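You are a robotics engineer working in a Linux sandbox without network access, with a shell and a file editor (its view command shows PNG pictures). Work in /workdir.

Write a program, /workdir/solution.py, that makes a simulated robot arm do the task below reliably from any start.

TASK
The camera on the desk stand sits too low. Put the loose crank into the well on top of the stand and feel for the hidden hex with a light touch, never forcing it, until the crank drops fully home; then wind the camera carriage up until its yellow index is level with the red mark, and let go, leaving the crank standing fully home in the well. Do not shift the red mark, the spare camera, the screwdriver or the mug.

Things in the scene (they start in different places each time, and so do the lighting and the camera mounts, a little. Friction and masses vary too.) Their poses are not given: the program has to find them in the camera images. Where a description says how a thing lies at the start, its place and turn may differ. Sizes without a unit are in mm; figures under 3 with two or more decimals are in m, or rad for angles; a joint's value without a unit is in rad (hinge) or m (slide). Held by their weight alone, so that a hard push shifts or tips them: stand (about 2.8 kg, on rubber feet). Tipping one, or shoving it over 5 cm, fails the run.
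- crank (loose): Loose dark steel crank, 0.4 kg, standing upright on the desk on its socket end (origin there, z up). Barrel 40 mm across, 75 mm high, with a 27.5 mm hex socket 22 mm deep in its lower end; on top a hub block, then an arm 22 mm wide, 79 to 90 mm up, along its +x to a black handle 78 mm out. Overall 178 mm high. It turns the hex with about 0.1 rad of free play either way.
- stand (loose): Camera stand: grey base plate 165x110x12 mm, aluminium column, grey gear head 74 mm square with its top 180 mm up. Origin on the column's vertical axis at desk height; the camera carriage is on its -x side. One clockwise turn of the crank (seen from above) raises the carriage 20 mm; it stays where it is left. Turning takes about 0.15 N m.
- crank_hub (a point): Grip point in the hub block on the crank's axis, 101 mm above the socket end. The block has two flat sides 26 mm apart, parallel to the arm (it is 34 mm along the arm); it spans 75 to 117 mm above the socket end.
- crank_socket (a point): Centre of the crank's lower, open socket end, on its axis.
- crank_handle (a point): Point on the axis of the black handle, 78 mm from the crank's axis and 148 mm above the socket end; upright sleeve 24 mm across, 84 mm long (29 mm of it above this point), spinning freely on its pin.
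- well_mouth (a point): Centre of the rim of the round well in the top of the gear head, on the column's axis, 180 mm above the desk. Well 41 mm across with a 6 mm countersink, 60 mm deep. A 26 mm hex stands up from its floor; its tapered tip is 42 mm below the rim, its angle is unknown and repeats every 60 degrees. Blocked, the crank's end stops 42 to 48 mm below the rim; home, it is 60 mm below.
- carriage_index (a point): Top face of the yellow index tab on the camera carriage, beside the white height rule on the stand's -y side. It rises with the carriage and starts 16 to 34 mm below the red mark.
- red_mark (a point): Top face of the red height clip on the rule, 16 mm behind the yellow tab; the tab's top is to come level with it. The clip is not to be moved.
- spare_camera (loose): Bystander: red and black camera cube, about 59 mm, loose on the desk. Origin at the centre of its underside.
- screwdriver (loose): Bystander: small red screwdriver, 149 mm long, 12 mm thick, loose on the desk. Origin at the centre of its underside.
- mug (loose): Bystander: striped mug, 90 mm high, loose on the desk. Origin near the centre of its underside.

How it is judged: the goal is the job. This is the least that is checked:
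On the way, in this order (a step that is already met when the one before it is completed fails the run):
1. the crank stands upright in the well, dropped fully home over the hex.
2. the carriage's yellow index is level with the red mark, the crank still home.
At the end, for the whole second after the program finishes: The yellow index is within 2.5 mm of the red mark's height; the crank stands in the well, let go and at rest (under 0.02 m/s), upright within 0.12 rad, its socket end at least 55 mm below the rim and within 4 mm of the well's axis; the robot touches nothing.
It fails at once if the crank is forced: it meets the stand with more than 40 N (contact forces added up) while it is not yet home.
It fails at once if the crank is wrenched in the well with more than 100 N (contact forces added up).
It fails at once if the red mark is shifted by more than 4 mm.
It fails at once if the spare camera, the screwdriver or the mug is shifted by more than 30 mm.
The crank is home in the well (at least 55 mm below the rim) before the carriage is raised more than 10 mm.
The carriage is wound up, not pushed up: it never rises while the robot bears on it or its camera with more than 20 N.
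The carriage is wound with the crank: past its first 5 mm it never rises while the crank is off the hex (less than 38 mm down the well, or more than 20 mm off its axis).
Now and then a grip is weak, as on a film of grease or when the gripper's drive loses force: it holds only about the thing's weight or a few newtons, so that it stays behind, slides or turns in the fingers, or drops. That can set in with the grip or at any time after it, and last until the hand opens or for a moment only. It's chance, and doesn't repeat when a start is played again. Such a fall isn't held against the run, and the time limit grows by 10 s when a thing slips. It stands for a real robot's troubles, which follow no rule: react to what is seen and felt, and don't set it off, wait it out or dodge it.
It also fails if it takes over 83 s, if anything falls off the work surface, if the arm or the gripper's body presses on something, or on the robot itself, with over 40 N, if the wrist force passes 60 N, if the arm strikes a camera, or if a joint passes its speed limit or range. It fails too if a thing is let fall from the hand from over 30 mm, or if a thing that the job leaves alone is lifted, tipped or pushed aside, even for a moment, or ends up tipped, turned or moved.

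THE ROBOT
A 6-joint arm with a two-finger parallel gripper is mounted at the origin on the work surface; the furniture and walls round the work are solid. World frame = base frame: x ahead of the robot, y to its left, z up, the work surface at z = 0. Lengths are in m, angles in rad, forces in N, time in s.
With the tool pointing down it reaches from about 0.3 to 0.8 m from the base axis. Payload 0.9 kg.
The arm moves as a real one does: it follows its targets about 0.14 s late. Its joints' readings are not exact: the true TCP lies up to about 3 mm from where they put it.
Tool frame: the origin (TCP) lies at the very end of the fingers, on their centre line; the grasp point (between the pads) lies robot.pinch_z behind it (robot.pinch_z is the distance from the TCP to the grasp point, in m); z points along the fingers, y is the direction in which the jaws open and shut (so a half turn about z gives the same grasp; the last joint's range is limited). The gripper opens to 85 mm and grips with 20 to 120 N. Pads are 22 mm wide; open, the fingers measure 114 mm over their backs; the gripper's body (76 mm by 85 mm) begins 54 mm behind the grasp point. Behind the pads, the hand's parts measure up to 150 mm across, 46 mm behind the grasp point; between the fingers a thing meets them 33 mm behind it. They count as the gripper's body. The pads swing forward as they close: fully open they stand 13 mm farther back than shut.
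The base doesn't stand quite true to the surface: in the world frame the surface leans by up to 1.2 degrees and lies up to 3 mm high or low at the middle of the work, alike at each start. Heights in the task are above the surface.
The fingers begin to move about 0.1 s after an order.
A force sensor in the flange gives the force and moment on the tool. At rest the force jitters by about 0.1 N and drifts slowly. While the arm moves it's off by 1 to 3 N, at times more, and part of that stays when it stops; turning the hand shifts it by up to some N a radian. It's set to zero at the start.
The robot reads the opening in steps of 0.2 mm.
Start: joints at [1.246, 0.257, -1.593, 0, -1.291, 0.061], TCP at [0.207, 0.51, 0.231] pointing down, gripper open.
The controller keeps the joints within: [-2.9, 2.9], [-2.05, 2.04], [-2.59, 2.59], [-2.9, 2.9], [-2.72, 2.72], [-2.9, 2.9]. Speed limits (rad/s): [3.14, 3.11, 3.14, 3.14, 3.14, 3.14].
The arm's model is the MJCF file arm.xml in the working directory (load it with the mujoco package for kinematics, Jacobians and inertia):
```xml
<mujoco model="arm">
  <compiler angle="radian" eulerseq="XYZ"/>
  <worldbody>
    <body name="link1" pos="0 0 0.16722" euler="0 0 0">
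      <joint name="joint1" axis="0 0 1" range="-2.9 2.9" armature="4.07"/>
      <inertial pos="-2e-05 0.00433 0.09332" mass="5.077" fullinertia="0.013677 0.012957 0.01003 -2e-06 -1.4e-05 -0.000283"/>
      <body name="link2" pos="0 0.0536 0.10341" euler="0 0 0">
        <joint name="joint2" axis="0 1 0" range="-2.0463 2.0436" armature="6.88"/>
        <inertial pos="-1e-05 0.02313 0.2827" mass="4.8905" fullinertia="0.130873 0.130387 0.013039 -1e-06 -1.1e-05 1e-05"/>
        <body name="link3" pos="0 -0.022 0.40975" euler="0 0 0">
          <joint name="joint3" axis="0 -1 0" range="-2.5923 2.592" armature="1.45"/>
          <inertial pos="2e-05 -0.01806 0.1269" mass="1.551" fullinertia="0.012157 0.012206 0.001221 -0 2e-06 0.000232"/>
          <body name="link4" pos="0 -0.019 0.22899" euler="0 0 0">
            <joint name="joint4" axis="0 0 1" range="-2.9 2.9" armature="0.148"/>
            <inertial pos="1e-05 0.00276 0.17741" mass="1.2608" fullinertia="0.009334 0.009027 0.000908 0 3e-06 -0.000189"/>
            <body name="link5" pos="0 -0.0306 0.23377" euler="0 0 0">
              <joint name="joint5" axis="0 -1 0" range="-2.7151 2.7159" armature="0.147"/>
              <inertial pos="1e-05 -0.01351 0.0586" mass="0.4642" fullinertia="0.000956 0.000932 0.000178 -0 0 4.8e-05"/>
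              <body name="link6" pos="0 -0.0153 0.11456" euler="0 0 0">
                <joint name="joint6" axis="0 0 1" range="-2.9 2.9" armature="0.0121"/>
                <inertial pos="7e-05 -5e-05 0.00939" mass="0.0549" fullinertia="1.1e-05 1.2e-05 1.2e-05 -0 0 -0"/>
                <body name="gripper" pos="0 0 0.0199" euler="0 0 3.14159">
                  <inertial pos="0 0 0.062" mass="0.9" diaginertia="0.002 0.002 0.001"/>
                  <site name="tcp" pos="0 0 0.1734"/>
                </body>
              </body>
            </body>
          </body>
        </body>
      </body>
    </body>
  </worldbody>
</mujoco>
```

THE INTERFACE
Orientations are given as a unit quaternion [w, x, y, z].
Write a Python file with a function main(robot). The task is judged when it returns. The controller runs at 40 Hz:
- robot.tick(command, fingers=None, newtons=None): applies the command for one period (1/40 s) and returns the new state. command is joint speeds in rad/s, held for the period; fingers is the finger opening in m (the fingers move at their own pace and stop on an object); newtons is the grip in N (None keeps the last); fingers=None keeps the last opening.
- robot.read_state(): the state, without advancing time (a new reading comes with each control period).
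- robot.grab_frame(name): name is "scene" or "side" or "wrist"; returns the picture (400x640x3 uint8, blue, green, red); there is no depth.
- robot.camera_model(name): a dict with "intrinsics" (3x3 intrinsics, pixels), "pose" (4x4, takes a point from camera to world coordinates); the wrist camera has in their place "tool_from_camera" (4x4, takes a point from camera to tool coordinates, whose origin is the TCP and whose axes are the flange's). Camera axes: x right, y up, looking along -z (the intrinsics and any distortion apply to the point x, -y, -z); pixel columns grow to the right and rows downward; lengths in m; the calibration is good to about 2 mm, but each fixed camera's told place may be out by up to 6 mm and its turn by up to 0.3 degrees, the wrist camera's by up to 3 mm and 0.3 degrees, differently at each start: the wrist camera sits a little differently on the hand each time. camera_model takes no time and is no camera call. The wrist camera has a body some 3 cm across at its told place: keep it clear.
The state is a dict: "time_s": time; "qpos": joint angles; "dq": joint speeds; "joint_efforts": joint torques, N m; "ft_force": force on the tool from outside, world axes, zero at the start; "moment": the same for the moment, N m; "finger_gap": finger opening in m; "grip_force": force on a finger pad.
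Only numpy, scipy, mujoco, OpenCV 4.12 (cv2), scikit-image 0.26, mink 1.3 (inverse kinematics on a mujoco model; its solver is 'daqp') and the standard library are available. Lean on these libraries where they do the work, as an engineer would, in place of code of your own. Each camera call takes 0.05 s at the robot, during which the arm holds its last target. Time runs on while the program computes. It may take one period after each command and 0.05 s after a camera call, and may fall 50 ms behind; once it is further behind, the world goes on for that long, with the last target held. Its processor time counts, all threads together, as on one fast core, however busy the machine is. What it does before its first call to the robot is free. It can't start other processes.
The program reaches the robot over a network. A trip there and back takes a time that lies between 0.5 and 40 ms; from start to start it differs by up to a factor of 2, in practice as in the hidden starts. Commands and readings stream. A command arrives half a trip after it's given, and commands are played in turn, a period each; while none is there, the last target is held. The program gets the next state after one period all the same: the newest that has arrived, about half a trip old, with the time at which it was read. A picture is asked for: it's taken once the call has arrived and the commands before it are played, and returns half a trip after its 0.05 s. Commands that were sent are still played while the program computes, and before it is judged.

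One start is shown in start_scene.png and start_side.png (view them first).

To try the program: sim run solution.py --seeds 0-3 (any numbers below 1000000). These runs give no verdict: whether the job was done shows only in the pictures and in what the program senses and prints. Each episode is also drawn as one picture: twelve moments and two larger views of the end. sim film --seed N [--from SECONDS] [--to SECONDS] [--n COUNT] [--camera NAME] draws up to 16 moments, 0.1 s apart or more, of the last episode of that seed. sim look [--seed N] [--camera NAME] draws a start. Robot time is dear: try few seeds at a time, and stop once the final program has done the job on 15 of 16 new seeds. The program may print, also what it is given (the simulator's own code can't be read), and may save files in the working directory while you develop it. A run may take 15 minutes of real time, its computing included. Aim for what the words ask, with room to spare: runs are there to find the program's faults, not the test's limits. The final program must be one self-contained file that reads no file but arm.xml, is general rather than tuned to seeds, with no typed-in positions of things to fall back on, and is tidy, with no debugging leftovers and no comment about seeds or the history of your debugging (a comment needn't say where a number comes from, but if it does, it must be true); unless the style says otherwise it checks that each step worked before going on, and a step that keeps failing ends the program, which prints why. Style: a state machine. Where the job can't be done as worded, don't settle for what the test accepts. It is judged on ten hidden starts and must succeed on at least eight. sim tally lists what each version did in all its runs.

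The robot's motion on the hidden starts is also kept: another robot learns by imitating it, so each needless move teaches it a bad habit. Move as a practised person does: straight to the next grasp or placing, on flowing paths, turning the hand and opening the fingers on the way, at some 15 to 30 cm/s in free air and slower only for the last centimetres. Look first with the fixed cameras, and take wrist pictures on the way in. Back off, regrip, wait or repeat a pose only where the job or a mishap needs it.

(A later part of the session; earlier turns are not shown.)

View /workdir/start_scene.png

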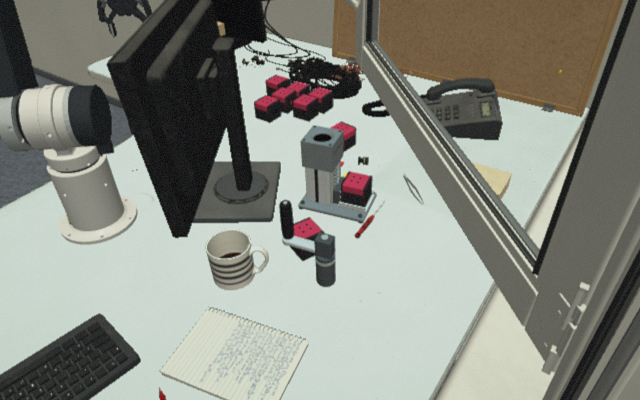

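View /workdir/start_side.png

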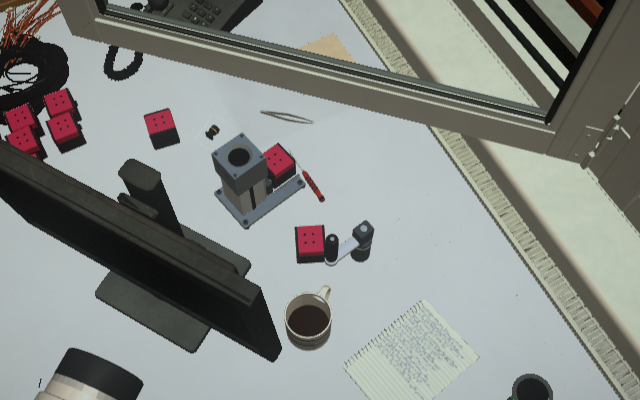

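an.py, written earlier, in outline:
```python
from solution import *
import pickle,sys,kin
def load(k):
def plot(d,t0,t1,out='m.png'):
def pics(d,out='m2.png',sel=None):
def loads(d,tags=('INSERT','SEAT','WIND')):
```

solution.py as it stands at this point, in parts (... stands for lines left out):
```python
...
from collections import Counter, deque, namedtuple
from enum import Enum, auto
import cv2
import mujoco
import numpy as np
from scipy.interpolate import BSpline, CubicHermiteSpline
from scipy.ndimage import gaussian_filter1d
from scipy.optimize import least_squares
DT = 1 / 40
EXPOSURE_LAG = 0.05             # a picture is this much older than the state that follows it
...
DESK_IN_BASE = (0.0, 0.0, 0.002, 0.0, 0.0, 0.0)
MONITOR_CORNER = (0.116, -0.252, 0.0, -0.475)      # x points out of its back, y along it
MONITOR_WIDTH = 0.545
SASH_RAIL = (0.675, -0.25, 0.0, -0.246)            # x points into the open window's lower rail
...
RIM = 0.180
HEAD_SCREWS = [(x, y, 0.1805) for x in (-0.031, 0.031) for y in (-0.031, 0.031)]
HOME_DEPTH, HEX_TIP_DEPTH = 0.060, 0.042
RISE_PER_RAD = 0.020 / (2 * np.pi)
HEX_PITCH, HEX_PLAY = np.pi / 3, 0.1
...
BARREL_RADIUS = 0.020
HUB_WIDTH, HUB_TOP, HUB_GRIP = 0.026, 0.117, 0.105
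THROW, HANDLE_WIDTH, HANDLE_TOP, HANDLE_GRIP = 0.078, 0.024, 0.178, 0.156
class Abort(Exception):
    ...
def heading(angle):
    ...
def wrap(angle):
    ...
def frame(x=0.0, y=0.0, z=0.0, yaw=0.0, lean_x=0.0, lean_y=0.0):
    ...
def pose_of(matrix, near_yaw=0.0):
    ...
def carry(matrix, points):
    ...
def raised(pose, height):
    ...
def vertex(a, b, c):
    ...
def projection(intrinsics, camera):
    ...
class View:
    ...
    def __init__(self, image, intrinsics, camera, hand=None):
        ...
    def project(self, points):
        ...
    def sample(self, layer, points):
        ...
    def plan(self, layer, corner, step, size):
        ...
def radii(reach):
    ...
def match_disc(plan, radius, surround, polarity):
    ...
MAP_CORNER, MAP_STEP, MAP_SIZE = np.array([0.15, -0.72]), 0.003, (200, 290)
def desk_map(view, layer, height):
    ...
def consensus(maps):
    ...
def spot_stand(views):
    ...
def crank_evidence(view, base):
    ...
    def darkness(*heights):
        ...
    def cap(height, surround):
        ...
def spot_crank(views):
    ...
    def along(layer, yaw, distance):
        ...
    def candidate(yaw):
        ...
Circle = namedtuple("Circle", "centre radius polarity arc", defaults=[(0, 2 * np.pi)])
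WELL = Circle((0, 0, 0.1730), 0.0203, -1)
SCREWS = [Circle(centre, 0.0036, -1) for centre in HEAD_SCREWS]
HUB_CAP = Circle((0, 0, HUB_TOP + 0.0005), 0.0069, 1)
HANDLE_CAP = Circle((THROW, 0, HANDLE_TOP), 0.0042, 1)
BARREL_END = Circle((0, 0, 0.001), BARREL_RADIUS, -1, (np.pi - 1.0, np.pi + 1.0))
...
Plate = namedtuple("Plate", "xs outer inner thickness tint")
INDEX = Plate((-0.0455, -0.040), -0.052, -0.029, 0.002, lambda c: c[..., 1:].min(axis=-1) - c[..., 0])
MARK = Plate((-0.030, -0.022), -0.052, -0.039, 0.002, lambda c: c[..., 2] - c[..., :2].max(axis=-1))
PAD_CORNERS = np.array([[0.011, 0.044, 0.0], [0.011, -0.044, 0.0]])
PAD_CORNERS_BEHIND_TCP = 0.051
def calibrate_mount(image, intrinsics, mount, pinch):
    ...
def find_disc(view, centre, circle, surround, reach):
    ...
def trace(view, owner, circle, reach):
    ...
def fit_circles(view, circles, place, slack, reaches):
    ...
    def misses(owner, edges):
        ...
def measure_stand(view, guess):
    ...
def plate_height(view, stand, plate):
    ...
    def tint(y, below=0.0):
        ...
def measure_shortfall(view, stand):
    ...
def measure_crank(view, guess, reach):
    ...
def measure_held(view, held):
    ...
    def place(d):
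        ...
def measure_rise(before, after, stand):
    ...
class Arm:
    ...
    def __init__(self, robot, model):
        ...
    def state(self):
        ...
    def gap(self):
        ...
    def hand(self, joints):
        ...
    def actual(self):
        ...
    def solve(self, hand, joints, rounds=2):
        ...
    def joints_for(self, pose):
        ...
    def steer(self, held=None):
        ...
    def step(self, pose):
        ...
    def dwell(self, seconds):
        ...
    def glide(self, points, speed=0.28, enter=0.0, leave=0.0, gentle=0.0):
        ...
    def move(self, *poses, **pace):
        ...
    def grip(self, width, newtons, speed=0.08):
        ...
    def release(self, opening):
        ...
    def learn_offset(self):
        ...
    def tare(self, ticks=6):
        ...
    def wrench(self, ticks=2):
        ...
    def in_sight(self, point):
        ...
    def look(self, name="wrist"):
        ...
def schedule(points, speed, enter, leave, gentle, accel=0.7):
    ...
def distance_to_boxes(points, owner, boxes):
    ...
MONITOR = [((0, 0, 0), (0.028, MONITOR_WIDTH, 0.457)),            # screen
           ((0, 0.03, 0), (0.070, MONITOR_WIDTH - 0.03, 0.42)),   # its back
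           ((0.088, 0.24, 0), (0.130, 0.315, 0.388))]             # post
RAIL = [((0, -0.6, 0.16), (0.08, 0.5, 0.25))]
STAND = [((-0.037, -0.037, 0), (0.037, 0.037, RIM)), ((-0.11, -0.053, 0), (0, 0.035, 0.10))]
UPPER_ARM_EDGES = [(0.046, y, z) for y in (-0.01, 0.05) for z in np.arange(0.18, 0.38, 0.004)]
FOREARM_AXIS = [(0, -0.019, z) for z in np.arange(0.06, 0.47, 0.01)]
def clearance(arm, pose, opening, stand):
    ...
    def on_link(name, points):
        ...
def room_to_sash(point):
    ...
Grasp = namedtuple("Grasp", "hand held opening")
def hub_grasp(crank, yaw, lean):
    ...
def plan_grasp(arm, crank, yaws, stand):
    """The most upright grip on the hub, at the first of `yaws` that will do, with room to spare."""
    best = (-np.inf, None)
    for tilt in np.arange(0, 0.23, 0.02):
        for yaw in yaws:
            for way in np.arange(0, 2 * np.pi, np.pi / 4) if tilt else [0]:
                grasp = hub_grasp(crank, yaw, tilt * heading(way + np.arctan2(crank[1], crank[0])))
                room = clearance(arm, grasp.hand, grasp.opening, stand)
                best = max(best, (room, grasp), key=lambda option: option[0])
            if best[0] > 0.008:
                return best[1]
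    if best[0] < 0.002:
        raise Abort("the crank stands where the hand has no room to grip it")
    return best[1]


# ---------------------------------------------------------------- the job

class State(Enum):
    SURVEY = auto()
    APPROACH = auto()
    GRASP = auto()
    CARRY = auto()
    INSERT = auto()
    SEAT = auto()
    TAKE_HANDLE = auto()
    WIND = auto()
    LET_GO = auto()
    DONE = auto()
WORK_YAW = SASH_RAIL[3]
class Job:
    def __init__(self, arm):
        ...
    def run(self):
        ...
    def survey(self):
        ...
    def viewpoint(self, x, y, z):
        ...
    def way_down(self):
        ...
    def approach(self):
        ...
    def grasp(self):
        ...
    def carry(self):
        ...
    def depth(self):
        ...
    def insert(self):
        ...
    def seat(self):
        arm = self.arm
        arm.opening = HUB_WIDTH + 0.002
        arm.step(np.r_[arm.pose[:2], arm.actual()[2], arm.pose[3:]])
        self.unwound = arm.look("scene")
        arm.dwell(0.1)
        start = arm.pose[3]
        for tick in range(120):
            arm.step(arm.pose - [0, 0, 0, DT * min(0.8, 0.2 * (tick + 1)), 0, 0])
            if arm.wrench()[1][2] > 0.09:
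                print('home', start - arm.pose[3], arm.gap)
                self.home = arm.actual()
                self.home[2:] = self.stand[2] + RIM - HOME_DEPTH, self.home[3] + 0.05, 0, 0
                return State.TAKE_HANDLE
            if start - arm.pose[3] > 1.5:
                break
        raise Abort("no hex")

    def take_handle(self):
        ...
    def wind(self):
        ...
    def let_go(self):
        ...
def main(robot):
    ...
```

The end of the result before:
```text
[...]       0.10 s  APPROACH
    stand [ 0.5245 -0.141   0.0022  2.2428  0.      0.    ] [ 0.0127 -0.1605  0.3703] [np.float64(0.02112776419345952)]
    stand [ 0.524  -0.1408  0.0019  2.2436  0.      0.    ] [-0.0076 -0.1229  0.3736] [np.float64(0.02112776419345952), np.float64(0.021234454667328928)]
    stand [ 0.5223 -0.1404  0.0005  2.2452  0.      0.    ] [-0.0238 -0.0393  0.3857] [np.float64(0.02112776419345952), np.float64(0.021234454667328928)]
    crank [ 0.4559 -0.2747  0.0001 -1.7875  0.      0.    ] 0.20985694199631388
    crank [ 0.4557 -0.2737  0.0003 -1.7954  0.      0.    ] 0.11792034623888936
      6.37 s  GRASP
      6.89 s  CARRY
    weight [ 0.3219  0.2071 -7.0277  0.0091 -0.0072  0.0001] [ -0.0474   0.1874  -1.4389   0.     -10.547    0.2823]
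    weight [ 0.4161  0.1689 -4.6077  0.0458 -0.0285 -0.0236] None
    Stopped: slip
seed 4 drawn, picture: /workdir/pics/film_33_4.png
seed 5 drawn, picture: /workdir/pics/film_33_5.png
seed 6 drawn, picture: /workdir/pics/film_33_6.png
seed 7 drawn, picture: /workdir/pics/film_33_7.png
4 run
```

```bash
cd /workdir; cat > t2.py <<'E'
from an import *
I=[]
for k in sys.argv[1:]:
  d=load(k)
  for i,p in enumerate(d['pics']):
    if p['tag'] in('CARRY','TAKE_HANDLE') and p['name']=='wrist':
      v=view(d,i);C=v.hand@p['steered'] if p['tag']=='CARRY' else frame(*d['job']['home']);im=cv2.resize((255*(p['im'][0:340,260:460]/255.)**.6).astype(np.uint8),None,fx=1.5,fy=1.5,interpolation=cv2.INTER_CUBIC)
      for x,z,r in ((0,0,.02),(0,.1175,.007),(.078,.178,.0042)):
        for q in v.project(carry(C,np.c_[r*heading(np.linspace(0,6.28,20)).T+[x,0],np.full(20,z)])): cv2.circle(im,tuple(((q-(260,0)+.5)*1.5).clip(-999,999).astype(int)),1,(0,255,0),-1)
      cv2.putText(im,k+p['tag'],(5,20),0,.6,(0,0,255),2);I.append(im)
while len(I)%6:I.append(I[0]*0)
cv2.imwrite('m.png',np.vstack([np.hstack(I[i:i+6]) for i in range(0,len(I),6)]))
E
python t2.py 4 5 6 7; python -c "
from an import *
plot(load(5),5.5,19,'m2.png')"
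```

View /workdir/m.png

View /workdir/m2.png

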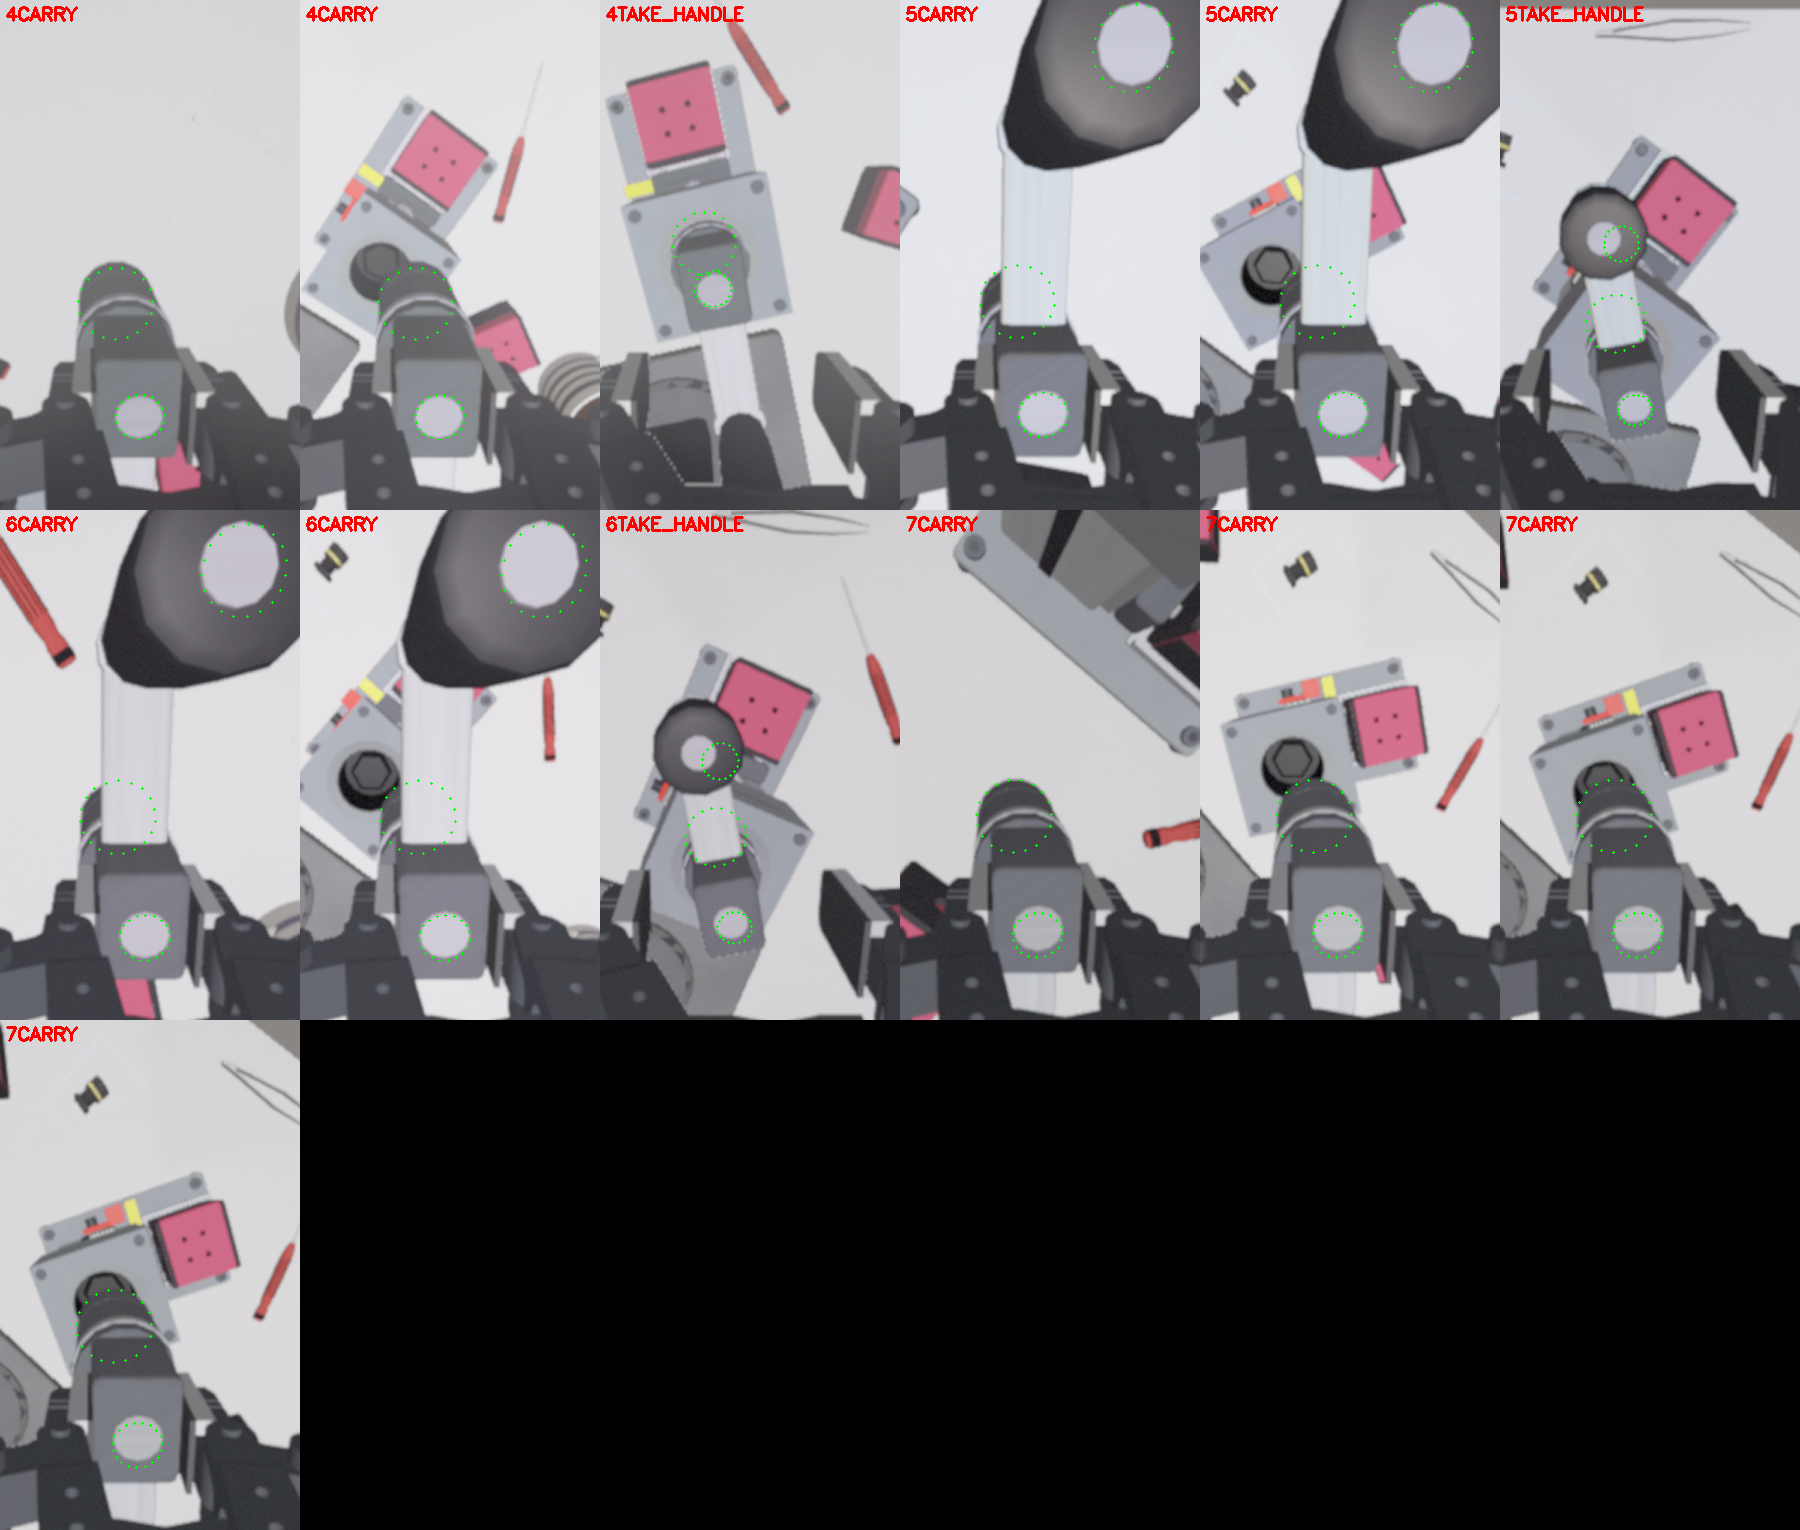

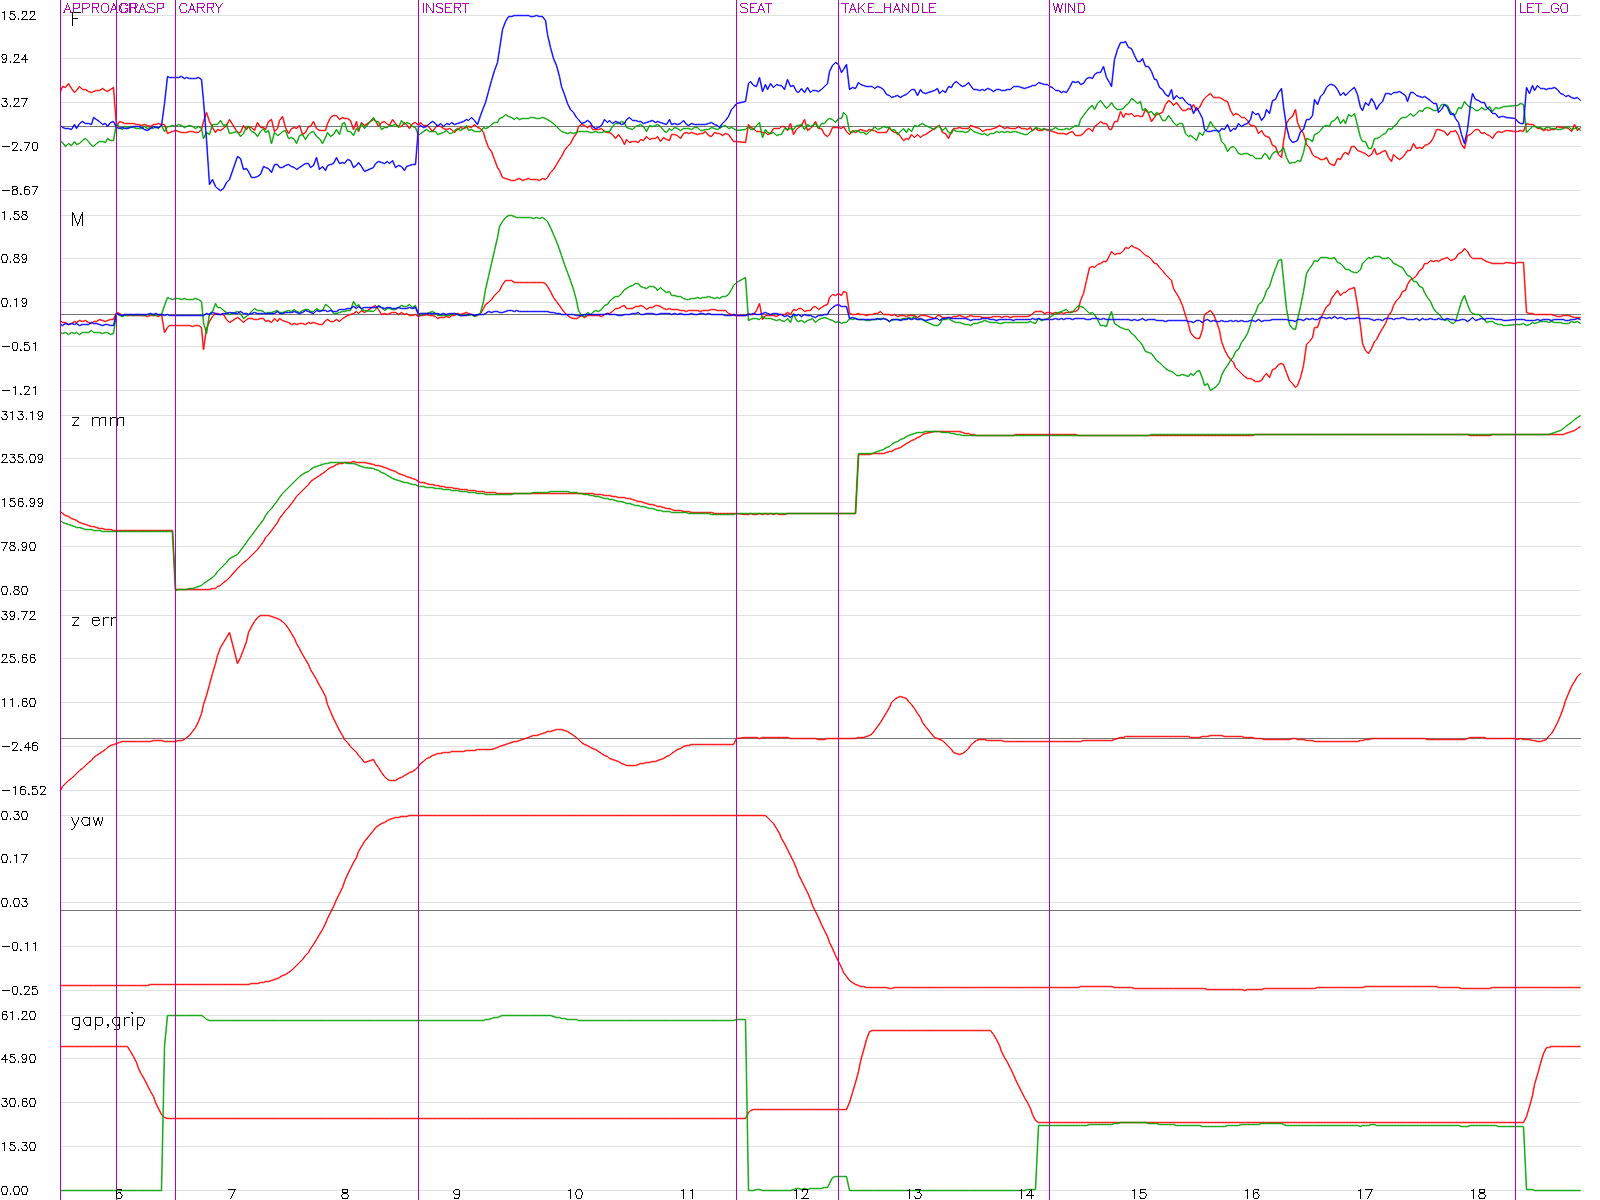

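```bash
cd /workdir; cat > ba.py <<'E'
from an import *
from scipy.spatial.transform import Rotation as Rot
from scipy.sparse import lil_matrix
np.set_printoptions(precision=2,suppress=True,linewidth=200)
TH=frame(z=-.0187)@np.diag([1.,-1,-1,1]);PADS=PAD_CORNERS+[0,0,.051-.0187]
def centre(v,owner,c):
    o=owner.copy()
    for reach in (.003,.002,.002):
        P=trace(v,o,c,reach)
        if len(P)<20: return None
        L=carry(np.linalg.inv(o),P)-c.centre;r=np.linalg.norm(L,axis=1);A=np.c_[L[:,:2]/r[:,None],np.ones(len(r))];k=np.linalg.lstsq(A,r,rcond=None)[0];o=o@frame(*k[:2])
    if np.std(r-A@k)>.00035 or abs(k[2]-c.radius)>.0007: return None
    return v.project(carry(o,c.centre)),k[2]
BASE=[Circle((x,y,.0125),.0046,-1) for x in (.037,-.108) for y in (-.046,.046)]
runs=[];rad={}
def padpix(im,K,m0):
    mt=calibrate_mount(im,K,m0,.0187);return mt,View(im,K,mt).project(PADS)
for k in sys.argv[1:]:
    if k[0]=='x':
        d=pickle.load(open(f'data/{k}.pkl','rb'));s=pickle.load(open(f'data/s{k[1:]}.pkl','rb'));K=d['cm']['wrist']['intrinsics'];m0=np.linalg.inv(TH)@d['cm']['wrist']['tool_from_camera'];mt,pp=padpix(s['wrist'][0],K,m0)
        P=[(im,s1['qpos'],np.zeros(6)) for t,n,im,s0,s1 in d['pics'] if n=='wrist' and t!='mov'];st,cr={'x0':([.5545,-.1445,.003,2.25],[.52,-.432,.0025,-2.84]),'x2':([.5803,-.278,.003,2.16],[.4357,-.348,.0025,.18])}[k];st,cr=np.r_[st,0,0],np.r_[cr,0,0]
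    else:
        d=load(k);K=d['cm']['wrist']['intrinsics'];m0=np.linalg.inv(TH)@d['cm']['wrist']['tool_from_camera'];mt,pp=padpix(d['pics'][2]['im'],K,m0);W=frame(*d['desk'])
        S={l['t']:l['s'] for l in d['log']};S.update({p['s']['time_s']:p['s'] for p in d['pics']});ts=sorted(S);sp=CubicHermiteSpline(ts,[S[t]['qpos'] for t in ts],[S[t]['dq'] for t in ts])
        P=[(p['im'],sp(p['s']['time_s']-.05),sp(p['s']['time_s']-.05,1),p['tag']) for p in d['pics'][3:] if p['name']=='wrist' and p['tag'] in('APPROACH','CARRY')];st=pose_of(W@frame(*d['job']['stand']));cr=pose_of(W@frame(*d['job']['crank']))
    obs=[];Q=[]
    for im,q,dq,*tag in P:
        v=View(im,K,kin.fk(q)@TH@mt);o=[]
        for j,c in enumerate(SCREWS+BASE+[WELL,HUB_CAP,HANDLE_CAP]):
            if j>8 and tag==['CARRY']:continue
            u=v.project(carry(frame(*(st if j<9 else cr)),c.centre))
            if not(12<u[0]<628 and 12<u[1]<300):continue
            r=centre(v,frame(*(st if j<9 else cr)),c)
            if r is not None:o.append((j,r[0]));rad.setdefault(j,[]).append(r[1])
        if o: obs.append(o);Q.append((q,dq))
    runs.append(dict(obs=obs,Q=Q,st=st,cr=cr,pp=pp));print(k,[len(o) for o in obs],pp.ravel())
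print({j:round(np.median(r)*1e3,2) for j,r in rad.items()})
def se3(v): T=np.eye(4);T[:3,:3]=cv2.Rodrigues(np.array(v[3:],float))[0];T[:3,3]=v[:3];return T
# shared: f cx cy k1 | mount6 | z lean2 | screw xy, screw z, base x1 x2 y z, well z, hub z, handle z, pad x y z, dt
SG=np.array([3,3,3,.02]+[.002]*3+[.01]*3+[.003,.02,.02]+[.0003,.0003,.001,.001,.001,.0005,.002,.0005,.0005,.0004,.0004,.001,.005])
SR=np.array([.0012]*3+[.002]*3+[.0015]*5+[.003]+[.01,.01,.05]*2)
def rres(g,r,e,R):
    x=g*SG;y=r*SR;f=K[0,0]+x[0];c=K[:2,2]+x[1:3];M=m0@se3(x[4:10])@se3(y[:6]);W=frame(.5,-.25,x[10],0,x[11],x[12])@frame(-.5,.25)
    S=W@frame(R['st'][0]+y[12],R['st'][1]+y[13],0,R['st'][3]+y[14]);C=W@frame(R['cr'][0]+y[15],R['cr'][1]+y[16],0,R['cr'][3]+y[17]);a=.031+x[13]
    F=np.r_[carry(S,[(i*a,j*a,.1805+x[14]) for i in(-1,1) for j in(-1,1)]+[(b,j*(.046+x[17]),.0125+x[18]) for b in(.037+x[15],-.108+x[16]) for j in(-1,1)]+[(0,0,.173+x[19])]),carry(C,[(0,0,.1175+x[20]),(.078,0,.178+x[21])])]
    def pr(T,P):
        p=carry(np.linalg.inv(T),P);n=p[:,:2]/p[:,2:]*[-1,1];return c+f*n*(1+x[3]*(n**2).sum(1,keepdims=True))
    out=[(pr(M,PADS+[[x[22],x[23],x[24]],[x[22],-x[23],x[24]]])-R['pp']).ravel()/.4]
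    for o,(q,dq),ee in zip(R['obs'],R['Q'],e.reshape(-1,4)):
        out.append((pr(frame(*(ee[1:]*.0002))@kin.fk(q+y[6:12]+dq*(x[25]+ee[0]*.002))@TH@M,F[[j for j,_ in o]])-[u for _,u in o]).ravel()/.2)
    return np.r_[np.concatenate(out),r,e]
n=len(SG);sl=[]
for R in runs: m=18+4*len(R['obs']);sl.append((n,n+m));n+=m
def res(p): return np.concatenate([rres(p[:26],p[a:a+18],p[a+18:b],R) for R,(a,b) in zip(runs,sl)]+[p[:26]])
sp=lil_matrix((len(res(np.zeros(n))),n));sp[:,:26]=1;i=0
for R,(a,b) in zip(runs,sl): m=len(rres(np.zeros(26),np.zeros(18),np.zeros(b-a-18),R));sp[i:i+m,a:b]=1;i+=m
from scipy.optimize._numdiff import approx_derivative,group_columns
gr=group_columns(sp);r=least_squares(res,np.zeros(n),jac=lambda p:approx_derivative(res,p,sparsity=(sp,gr)).toarray(),loss='soft_l1',max_nfev=25)
sd=np.sqrt(np.diag(np.linalg.inv(r.jac.T@r.jac)))[:26]*SG;x=r.x[:26]*SG
for nm,v,s in zip('f cx cy k1 tx ty tz rx ry rz z leanx leany scr scrz bx1 bx2 by bz wellz hubz hdlz padx pady padz dt'.split(),x,sd): k=1 if nm in('f','cx','cy') else 1e3;print(nm,'%.2f+-%.2f'%(v*k,s*k),end=' | ')
print('\nrms',r.fun.std())
for a,b in sl: print(r.x[a:a+12]*SR[:12]*1e3,r.x[a+18:b:4]*2)
E
python ba.py x0 x2 3 4 5 6 7
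```

```text
x0 [6, 7, 7, 8, 5, 3, 2] [236.65 289.56 491.07 289.38]
x2 [1, 6, 9, 8, 8, 5] [235.47 289.3  487.14 289.12]
3 [4, 4, 6, 5, 1, 7] [233.53 285.98 489.76 285.8 ]
4 [5, 5, 8, 6, 2, 6] [235.91 279.04 484.05 278.87]
5 [4, 2, 4, 5, 5, 2] [236.71 277.37 488.18 277.19]
6 [5, 5, 7, 7, 5, 4] [234.99 287.91 493.48 287.73]
7 [4, 4, 7, 6, 2, 6, 4, 5] [230.7  285.6  485.77 285.42]
{0: np.float64(3.47), 2: np.float64(3.55), 3: np.float64(3.6), 4: np.float64(5.09), 6: np.float64(5.2), 8: np.float64(20.09), 1: np.float64(3.51), 5: np.float64(5.13), 7: np.float64(5.16), 9: np.float64(6.95), 10: np.float64(4.1)}
f 0.85+-0.75 | cx -1.29+-0.27 | cy 0.75+-0.49 | k1 1.38+-0.82 | tx -0.80+-0.53 | ty -0.43+-0.67 | tz 0.15+-1.06 | rx 0.14+-1.56 | ry 7.26+-1.25 | rz -8.35+-1.51 | z 1.74+-1.14 | leanx -4.11+-1.25 | leany 4.68+-0.94 | scr 0.11+-0.03 | scrz 0.09+-0.25 | bx1 -0.23+-0.20 | bx2 0.09+-0.23 | by 0.04+-0.07 | bz -0.07+-0.40 | wellz 0.25+-0.26 | hubz 0.06+-0.29 | hdlz -0.20+-0.27 | padx 0.00+-0.31 | pady -0.24+-0.24 | padz -0.24+-0.91 | dt 0.42+-0.63 | 
rms 0.8741772156641562
[-0.88  1.58 -0.23 -0.38 -1.81 -1.01  0.03  0.05 -0.13  0.73  0.03  1.34] [ 0.  0.  0. -0. -0.  0.  0.]
[ 0.02  1.6   0.69 -0.41  1.22  0.75  0.02 -0.36  0.43  0.86  0.29 -0.52] [-0.  0.  0.  0. -0. -0.]
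[ 0.01 -0.04 -0.85  0.23 -0.23 -0.06  0.03  0.2  -0.29  0.26  0.09  0.44] [-0.11  0.15  0.38  0.3  -0.13  0.13]
[ 0.44 -1.46  1.84 -0.12 -0.16 -0.43  0.05 -1.08  0.53  0.66 -0.16  1.37] [ 0.31  0.72  1.42 -3.72  0.35 -0.06]
[-0.38 -2.11  0.65 -1.24  0.28  0.92  0.02  0.34 -0.1   0.1   0.1  -2.08] [-0.24 -0.32 -0.49 -0.58  0.21  0.08]
[-0.69  0.41 -1.65  0.54 -0.33 -0.62  0.03  0.79 -0.02  0.26  0.7   1.38] [-0.44 -0.15 -0.23 -0.16  0.65  0.36]
[ 1.21 -0.16 -0.39  1.38  1.3   0.12  0.01  0.03  0.11  1.64  0.28  1.4 ] [ 0.16  0.49  0.08  0.19 -0.01  0.61  0.03  0.  ]
```

```bash
cd /workdir; sed 's/SG=np.array(\[3,3,3,.02\]/SG=np.array([1e-3,1e-3,1e-3,1e-6]/' ba.py > ba2.py; python ba2.py x0 x2 3 4 5 6 7 | tail -9 | head -2; python - <<'E'
from an import *
for k in (3,4,5,6,7):
  d=load(k)
  for i,p in enumerate(d['pics']):
    if p['tag']=='CARRY':
      v=view(d,i);C=v.hand@p['steered'];o=[]
      for c in (HUB_CAP,HANDLE_CAP if p['steered'][0,0]>0 else BARREL_END):
        P=carry(np.linalg.inv(C),trace(v,C,c,.003))-c.centre
        if len(P)>5:
          r=np.linalg.norm(P,axis=1);A=np.c_[P[:,:2]/r[:,None],np.ones(len(r))]
          o.append(np.linalg.lstsq(A,r,rcond=None)[0]*1e3 if c is not BARREL_END else np.linalg.lstsq(A[:,:2],r-.02,rcond=None)[0]*1e3)
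      print(k,p['steered'][0,0].round(),*o)
      break
E
```

```text
f -0.00+-0.00 | cx -0.00+-0.00 | cy -0.00+-0.00 | k1 0.00+-0.00 | tx -1.28+-0.54 | ty -0.31+-0.66 | tz -0.35+-1.05 | rx 1.72+-1.06 | ry 1.70+-1.20 | rz -2.18+-1.34 | z 1.96+-1.04 | leanx -7.04+-1.09 | leany 1.82+-0.84 | scr 0.11+-0.02 | scrz -0.03+-0.23 | bx1 0.20+-0.16 | bx2 0.16+-0.18 | by 0.01+-0.06 | bz -0.19+-0.31 | wellz 0.13+-0.24 | hubz 0.45+-0.28 | hdlz -0.03+-0.26 | padx 0.05+-0.29 | pady -0.30+-0.23 | padz -0.20+-0.90 | dt -0.06+-0.59 | 
rms 0.6813926715731837
3 -1.0 [1.65 0.13 6.7 ] [ 1.74 -0.49]
4 -1.0 [-0.02 -0.27  6.61] [-2.66 -0.2 ]
5 1.0 [ 0.59 -0.04  6.81] [ 0.15 -0.14  3.68]
6 1.0 [0.89 0.04 6.81] [0.5  0.51 3.75]
7 -1.0 [-2.1   0.06  6.65] [-0.38  0.1 ]
```

```bash
cd /workdir; sed -i "s/loss='soft_l1',max_nfev=25)/max_nfev=15);r=least_squares(res,r.x,jac=lambda p:approx_derivative(res,p,sparsity=(sp,gr),abs_step=1e-4).toarray(),loss='soft_l1',max_nfev=60);print(r.status,r.cost)/; s/sparsity=(sp,gr))/sparsity=(sp,gr),abs_step=1e-4)/" ba.py ba2.py; (python ba.py x0 x2 3 4 5 6 7 | tail -10 > b1.txt) & python ba2.py x0 x2 3 4 5 6 7 | tail -10; wait; cat b1.txt
```

```text
2 119.37230870616699
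f -0.00+-0.00 | cx -0.00+-0.00 | cy -0.00+-0.00 | k1 0.00+-0.00 | tx -1.29+-0.54 | ty -0.31+-0.66 | tz -0.35+-1.05 | rx 1.71+-1.07 | ry 1.66+-1.20 | rz -1.90+-1.24 | z 1.97+-1.04 | leanx -7.08+-1.08 | leany 1.68+-0.84 | scr 0.11+-0.02 | scrz -0.03+-0.23 | bx1 0.20+-0.16 | bx2 0.15+-0.18 | by 0.01+-0.06 | bz -0.19+-0.31 | wellz 0.13+-0.24 | hubz 0.45+-0.28 | hdlz -0.03+-0.26 | padx 0.09+-0.30 | pady -0.30+-0.24 | padz -0.19+-0.90 | dt -0.02+-0.59 | 
rms 0.6695146897734613
[-1.26  1.48 -0.33 -0.32 -4.25 -0.26 -0.07 -0.17  0.87  7.09  0.57  4.22] [-0. -0.  0.  0. -0.  0. -0.]
[ 0.14  1.81  0.85 -1.41  1.42  0.32 -0.06 -0.63  0.31  6.43  0.53  1.23] [ 0. -0.  0.  0.  0.  0.]
[ 0.04 -0.07 -1.06 -0.04 -0.94 -0.1  -0.03 -0.25  0.05  5.04  0.71  3.77] [ 0.27  0.33  0.37  0.59 -0.78  0.34]
[ 0.23 -1.6   2.31  0.73 -0.12 -0.17 -0.03  0.04  0.25  5.34  0.29  5.91] [-0.16 -0.    0.55 -7.22  0.7  -0.14]
[-0.31 -2.37  0.88 -1.01  0.85  0.33 -0.05  0.04  0.1   5.59  1.12  1.13] [ 0.27 -0.11 -0.16 -0.19  0.34 -0.13]
[-0.58  0.29 -1.87  0.52  0.11 -0.2  -0.03  0.14  0.33  4.09  0.54  6.35] [-0.59 -0.3  -0.4  -0.25 -0.08  0.8 ]
[ 1.33 -0.23 -0.51  1.67  0.85  0.01 -0.06  0.01  0.38  6.81  1.02  4.84] [ 0.44  0.28 -0.31  0.61 -0.02 -0.22 -0.02  0.  ]
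2 115.53201344912779
f 0.32+-0.72 | cx -0.40+-0.26 | cy 0.13+-0.46 | k1 1.01+-0.73 | tx -1.32+-0.54 | ty -0.38+-0.67 | tz -0.09+-1.07 | rx 1.74+-1.50 | ry 2.74+-1.42 | rz -2.33+-1.27 | z 1.85+-1.12 | leanx -6.45+-1.16 | leany 2.26+-0.95 | scr 0.10+-0.03 | scrz 0.04+-0.25 | bx1 0.11+-0.18 | bx2 0.12+-0.20 | by -0.01+-0.07 | bz -0.23+-0.42 | wellz 0.20+-0.25 | hubz 0.32+-0.29 | hdlz -0.13+-0.27 | padx -0.03+-0.29 | pady -0.21+-0.23 | padz -0.26+-0.91 | dt 0.06+-0.60 | 
rms 0.6425023010986458
[-1.27  1.52 -0.29 -0.53 -4.26 -0.31 -0.06 -0.08  0.66  6.12  0.4   4.48] [ 0. -0. -0.  0.  0. -0.  0.]
[ 0.15  1.82  0.86 -1.52  1.49  0.3  -0.05 -0.51  0.37  5.53  0.58  1.33] [ 0.  0.  0. -0. -0.  0.]
[ 0.06 -0.08 -1.03  0.03 -0.77 -0.1  -0.02 -0.22 -0.15  4.25  0.53  3.89] [ 0.32  0.34  0.42  0.55 -0.72  0.2 ]
[ 0.24 -1.62  2.35  0.87  0.02 -0.15 -0.01  0.15  0.25  4.31  0.18  6.11] [-0.15  0.04  0.56 -7.25  0.77 -0.05]
[-0.35 -2.38  0.9  -1.01  0.57  0.38 -0.04  0.25 -0.03  4.88  0.77  0.98] [ 0.28 -0.14 -0.22 -0.26  0.45  0.01]
[-0.58  0.29 -1.85  0.55  0.06 -0.2  -0.01  0.31  0.3   3.31  0.38  6.28] [-0.61 -0.34 -0.42 -0.29  0.14  0.87]
[ 1.33 -0.25 -0.49  1.81  0.89 -0.   -0.04  0.19  0.38  5.71  0.61  5.  ] [ 0.33  0.14 -0.42  0.44 -0.1  -0.09  0.01  0.  ]
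```

```bash
cd /workdir; python - <<'E'
s=open('ba2.py').read()
s=s.replace(".0004,.0004,.001,.005])",".0004,.0004,.001,.005]+[1e-6,.004,.004,.008,.006,.008])").replace("q+y[6:12]","q+y[6:12]+x[26:32]").replace("p[:26]","p[:32]").replace("sp[:,:26]","sp[:,:32]").replace("zeros(26)","zeros(32)").replace("[:26]*SG","[:32]*SG").replace("padz dt'","padz dt j1 j2 j3 j4 j5 j6'").replace("[.002]*3+[.01]*3","[.001]*3+[.001]*3").replace("[.0015]*5+[.003]","[.001]*6")
open('ba2.py','w').write(s)
E
python ba2.py x0 x2 3 4 5 6 7 | tail -10
```

```text
2 91.54195828939987
f 0.00+-0.00 | cx -0.00+-0.00 | cy -0.00+-0.00 | k1 0.00+-0.00 | tx -1.48+-0.54 | ty -0.24+-0.57 | tz 0.04+-0.77 | rx 0.71+-0.82 | ry 0.00+-0.76 | rz -0.04+-0.80 | z 0.93+-1.38 | leanx -6.25+-1.78 | leany 0.31+-0.96 | scr 0.11+-0.03 | scrz -0.05+-0.23 | bx1 0.15+-0.16 | bx2 0.05+-0.17 | by -0.01+-0.07 | bz -0.09+-0.31 | wellz 0.12+-0.24 | hubz 0.38+-0.27 | hdlz -0.06+-0.26 | padx -0.11+-0.28 | pady -0.07+-0.21 | padz -0.19+-0.78 | dt -0.01+-0.57 | j1 -0.00+-0.00 | j2 1.36+-2.40 | j3 -0.80+-1.86 | j4 7.67+-0.81 | j5 2.90+-1.73 | j6 4.68+-1.15 | 
rms 0.5410494981031889
[-1.24  1.33 -0.27  0.58 -3.15 -0.69 -0.03 -0.1   0.35  0.25 -0.14  0.29] [-0. -0. -0.  0. -0. -0.  0.]
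[ 0.02  1.68  0.94 -0.49  2.08  1.3  -0.03 -0.27 -0.09 -0.36 -0.15 -0.51] [ 0. -0.  0.  0. -0. -0.]
[-0.17 -0.14 -1.02  0.46 -1.24  0.28 -0.03 -0.01 -0.07 -0.15  0.17 -0.12] [ 0.1  -0.06 -0.07  0.8  -0.69  0.22]
[ 0.1  -1.62  2.31  0.49 -0.   -0.91 -0.03  0.12 -0.04  0.04 -0.07  0.37] [-0.01  0.1   0.59 -7.02  1.2   0.06]
[-0.54 -2.46  0.91 -0.76  0.69  1.75 -0.03  0.17 -0.2  -0.1   0.23 -0.73] [ 0.25 -0.23 -0.2  -0.28  0.32 -0.11]
[-0.82  0.26 -1.86  0.68 -0.65 -0.84 -0.03  0.09 -0.03 -0.19 -0.09  0.32] [-0.32 -0.09 -0.21 -0.13  0.27  0.37]
[ 1.3  -0.28 -0.46  1.91  1.65 -0.63 -0.03  0.08  0.05  0.7   0.13  0.31] [ 0.42  0.16 -0.21  0.54 -0.2  -0.37 -0.04  0.  ]
```

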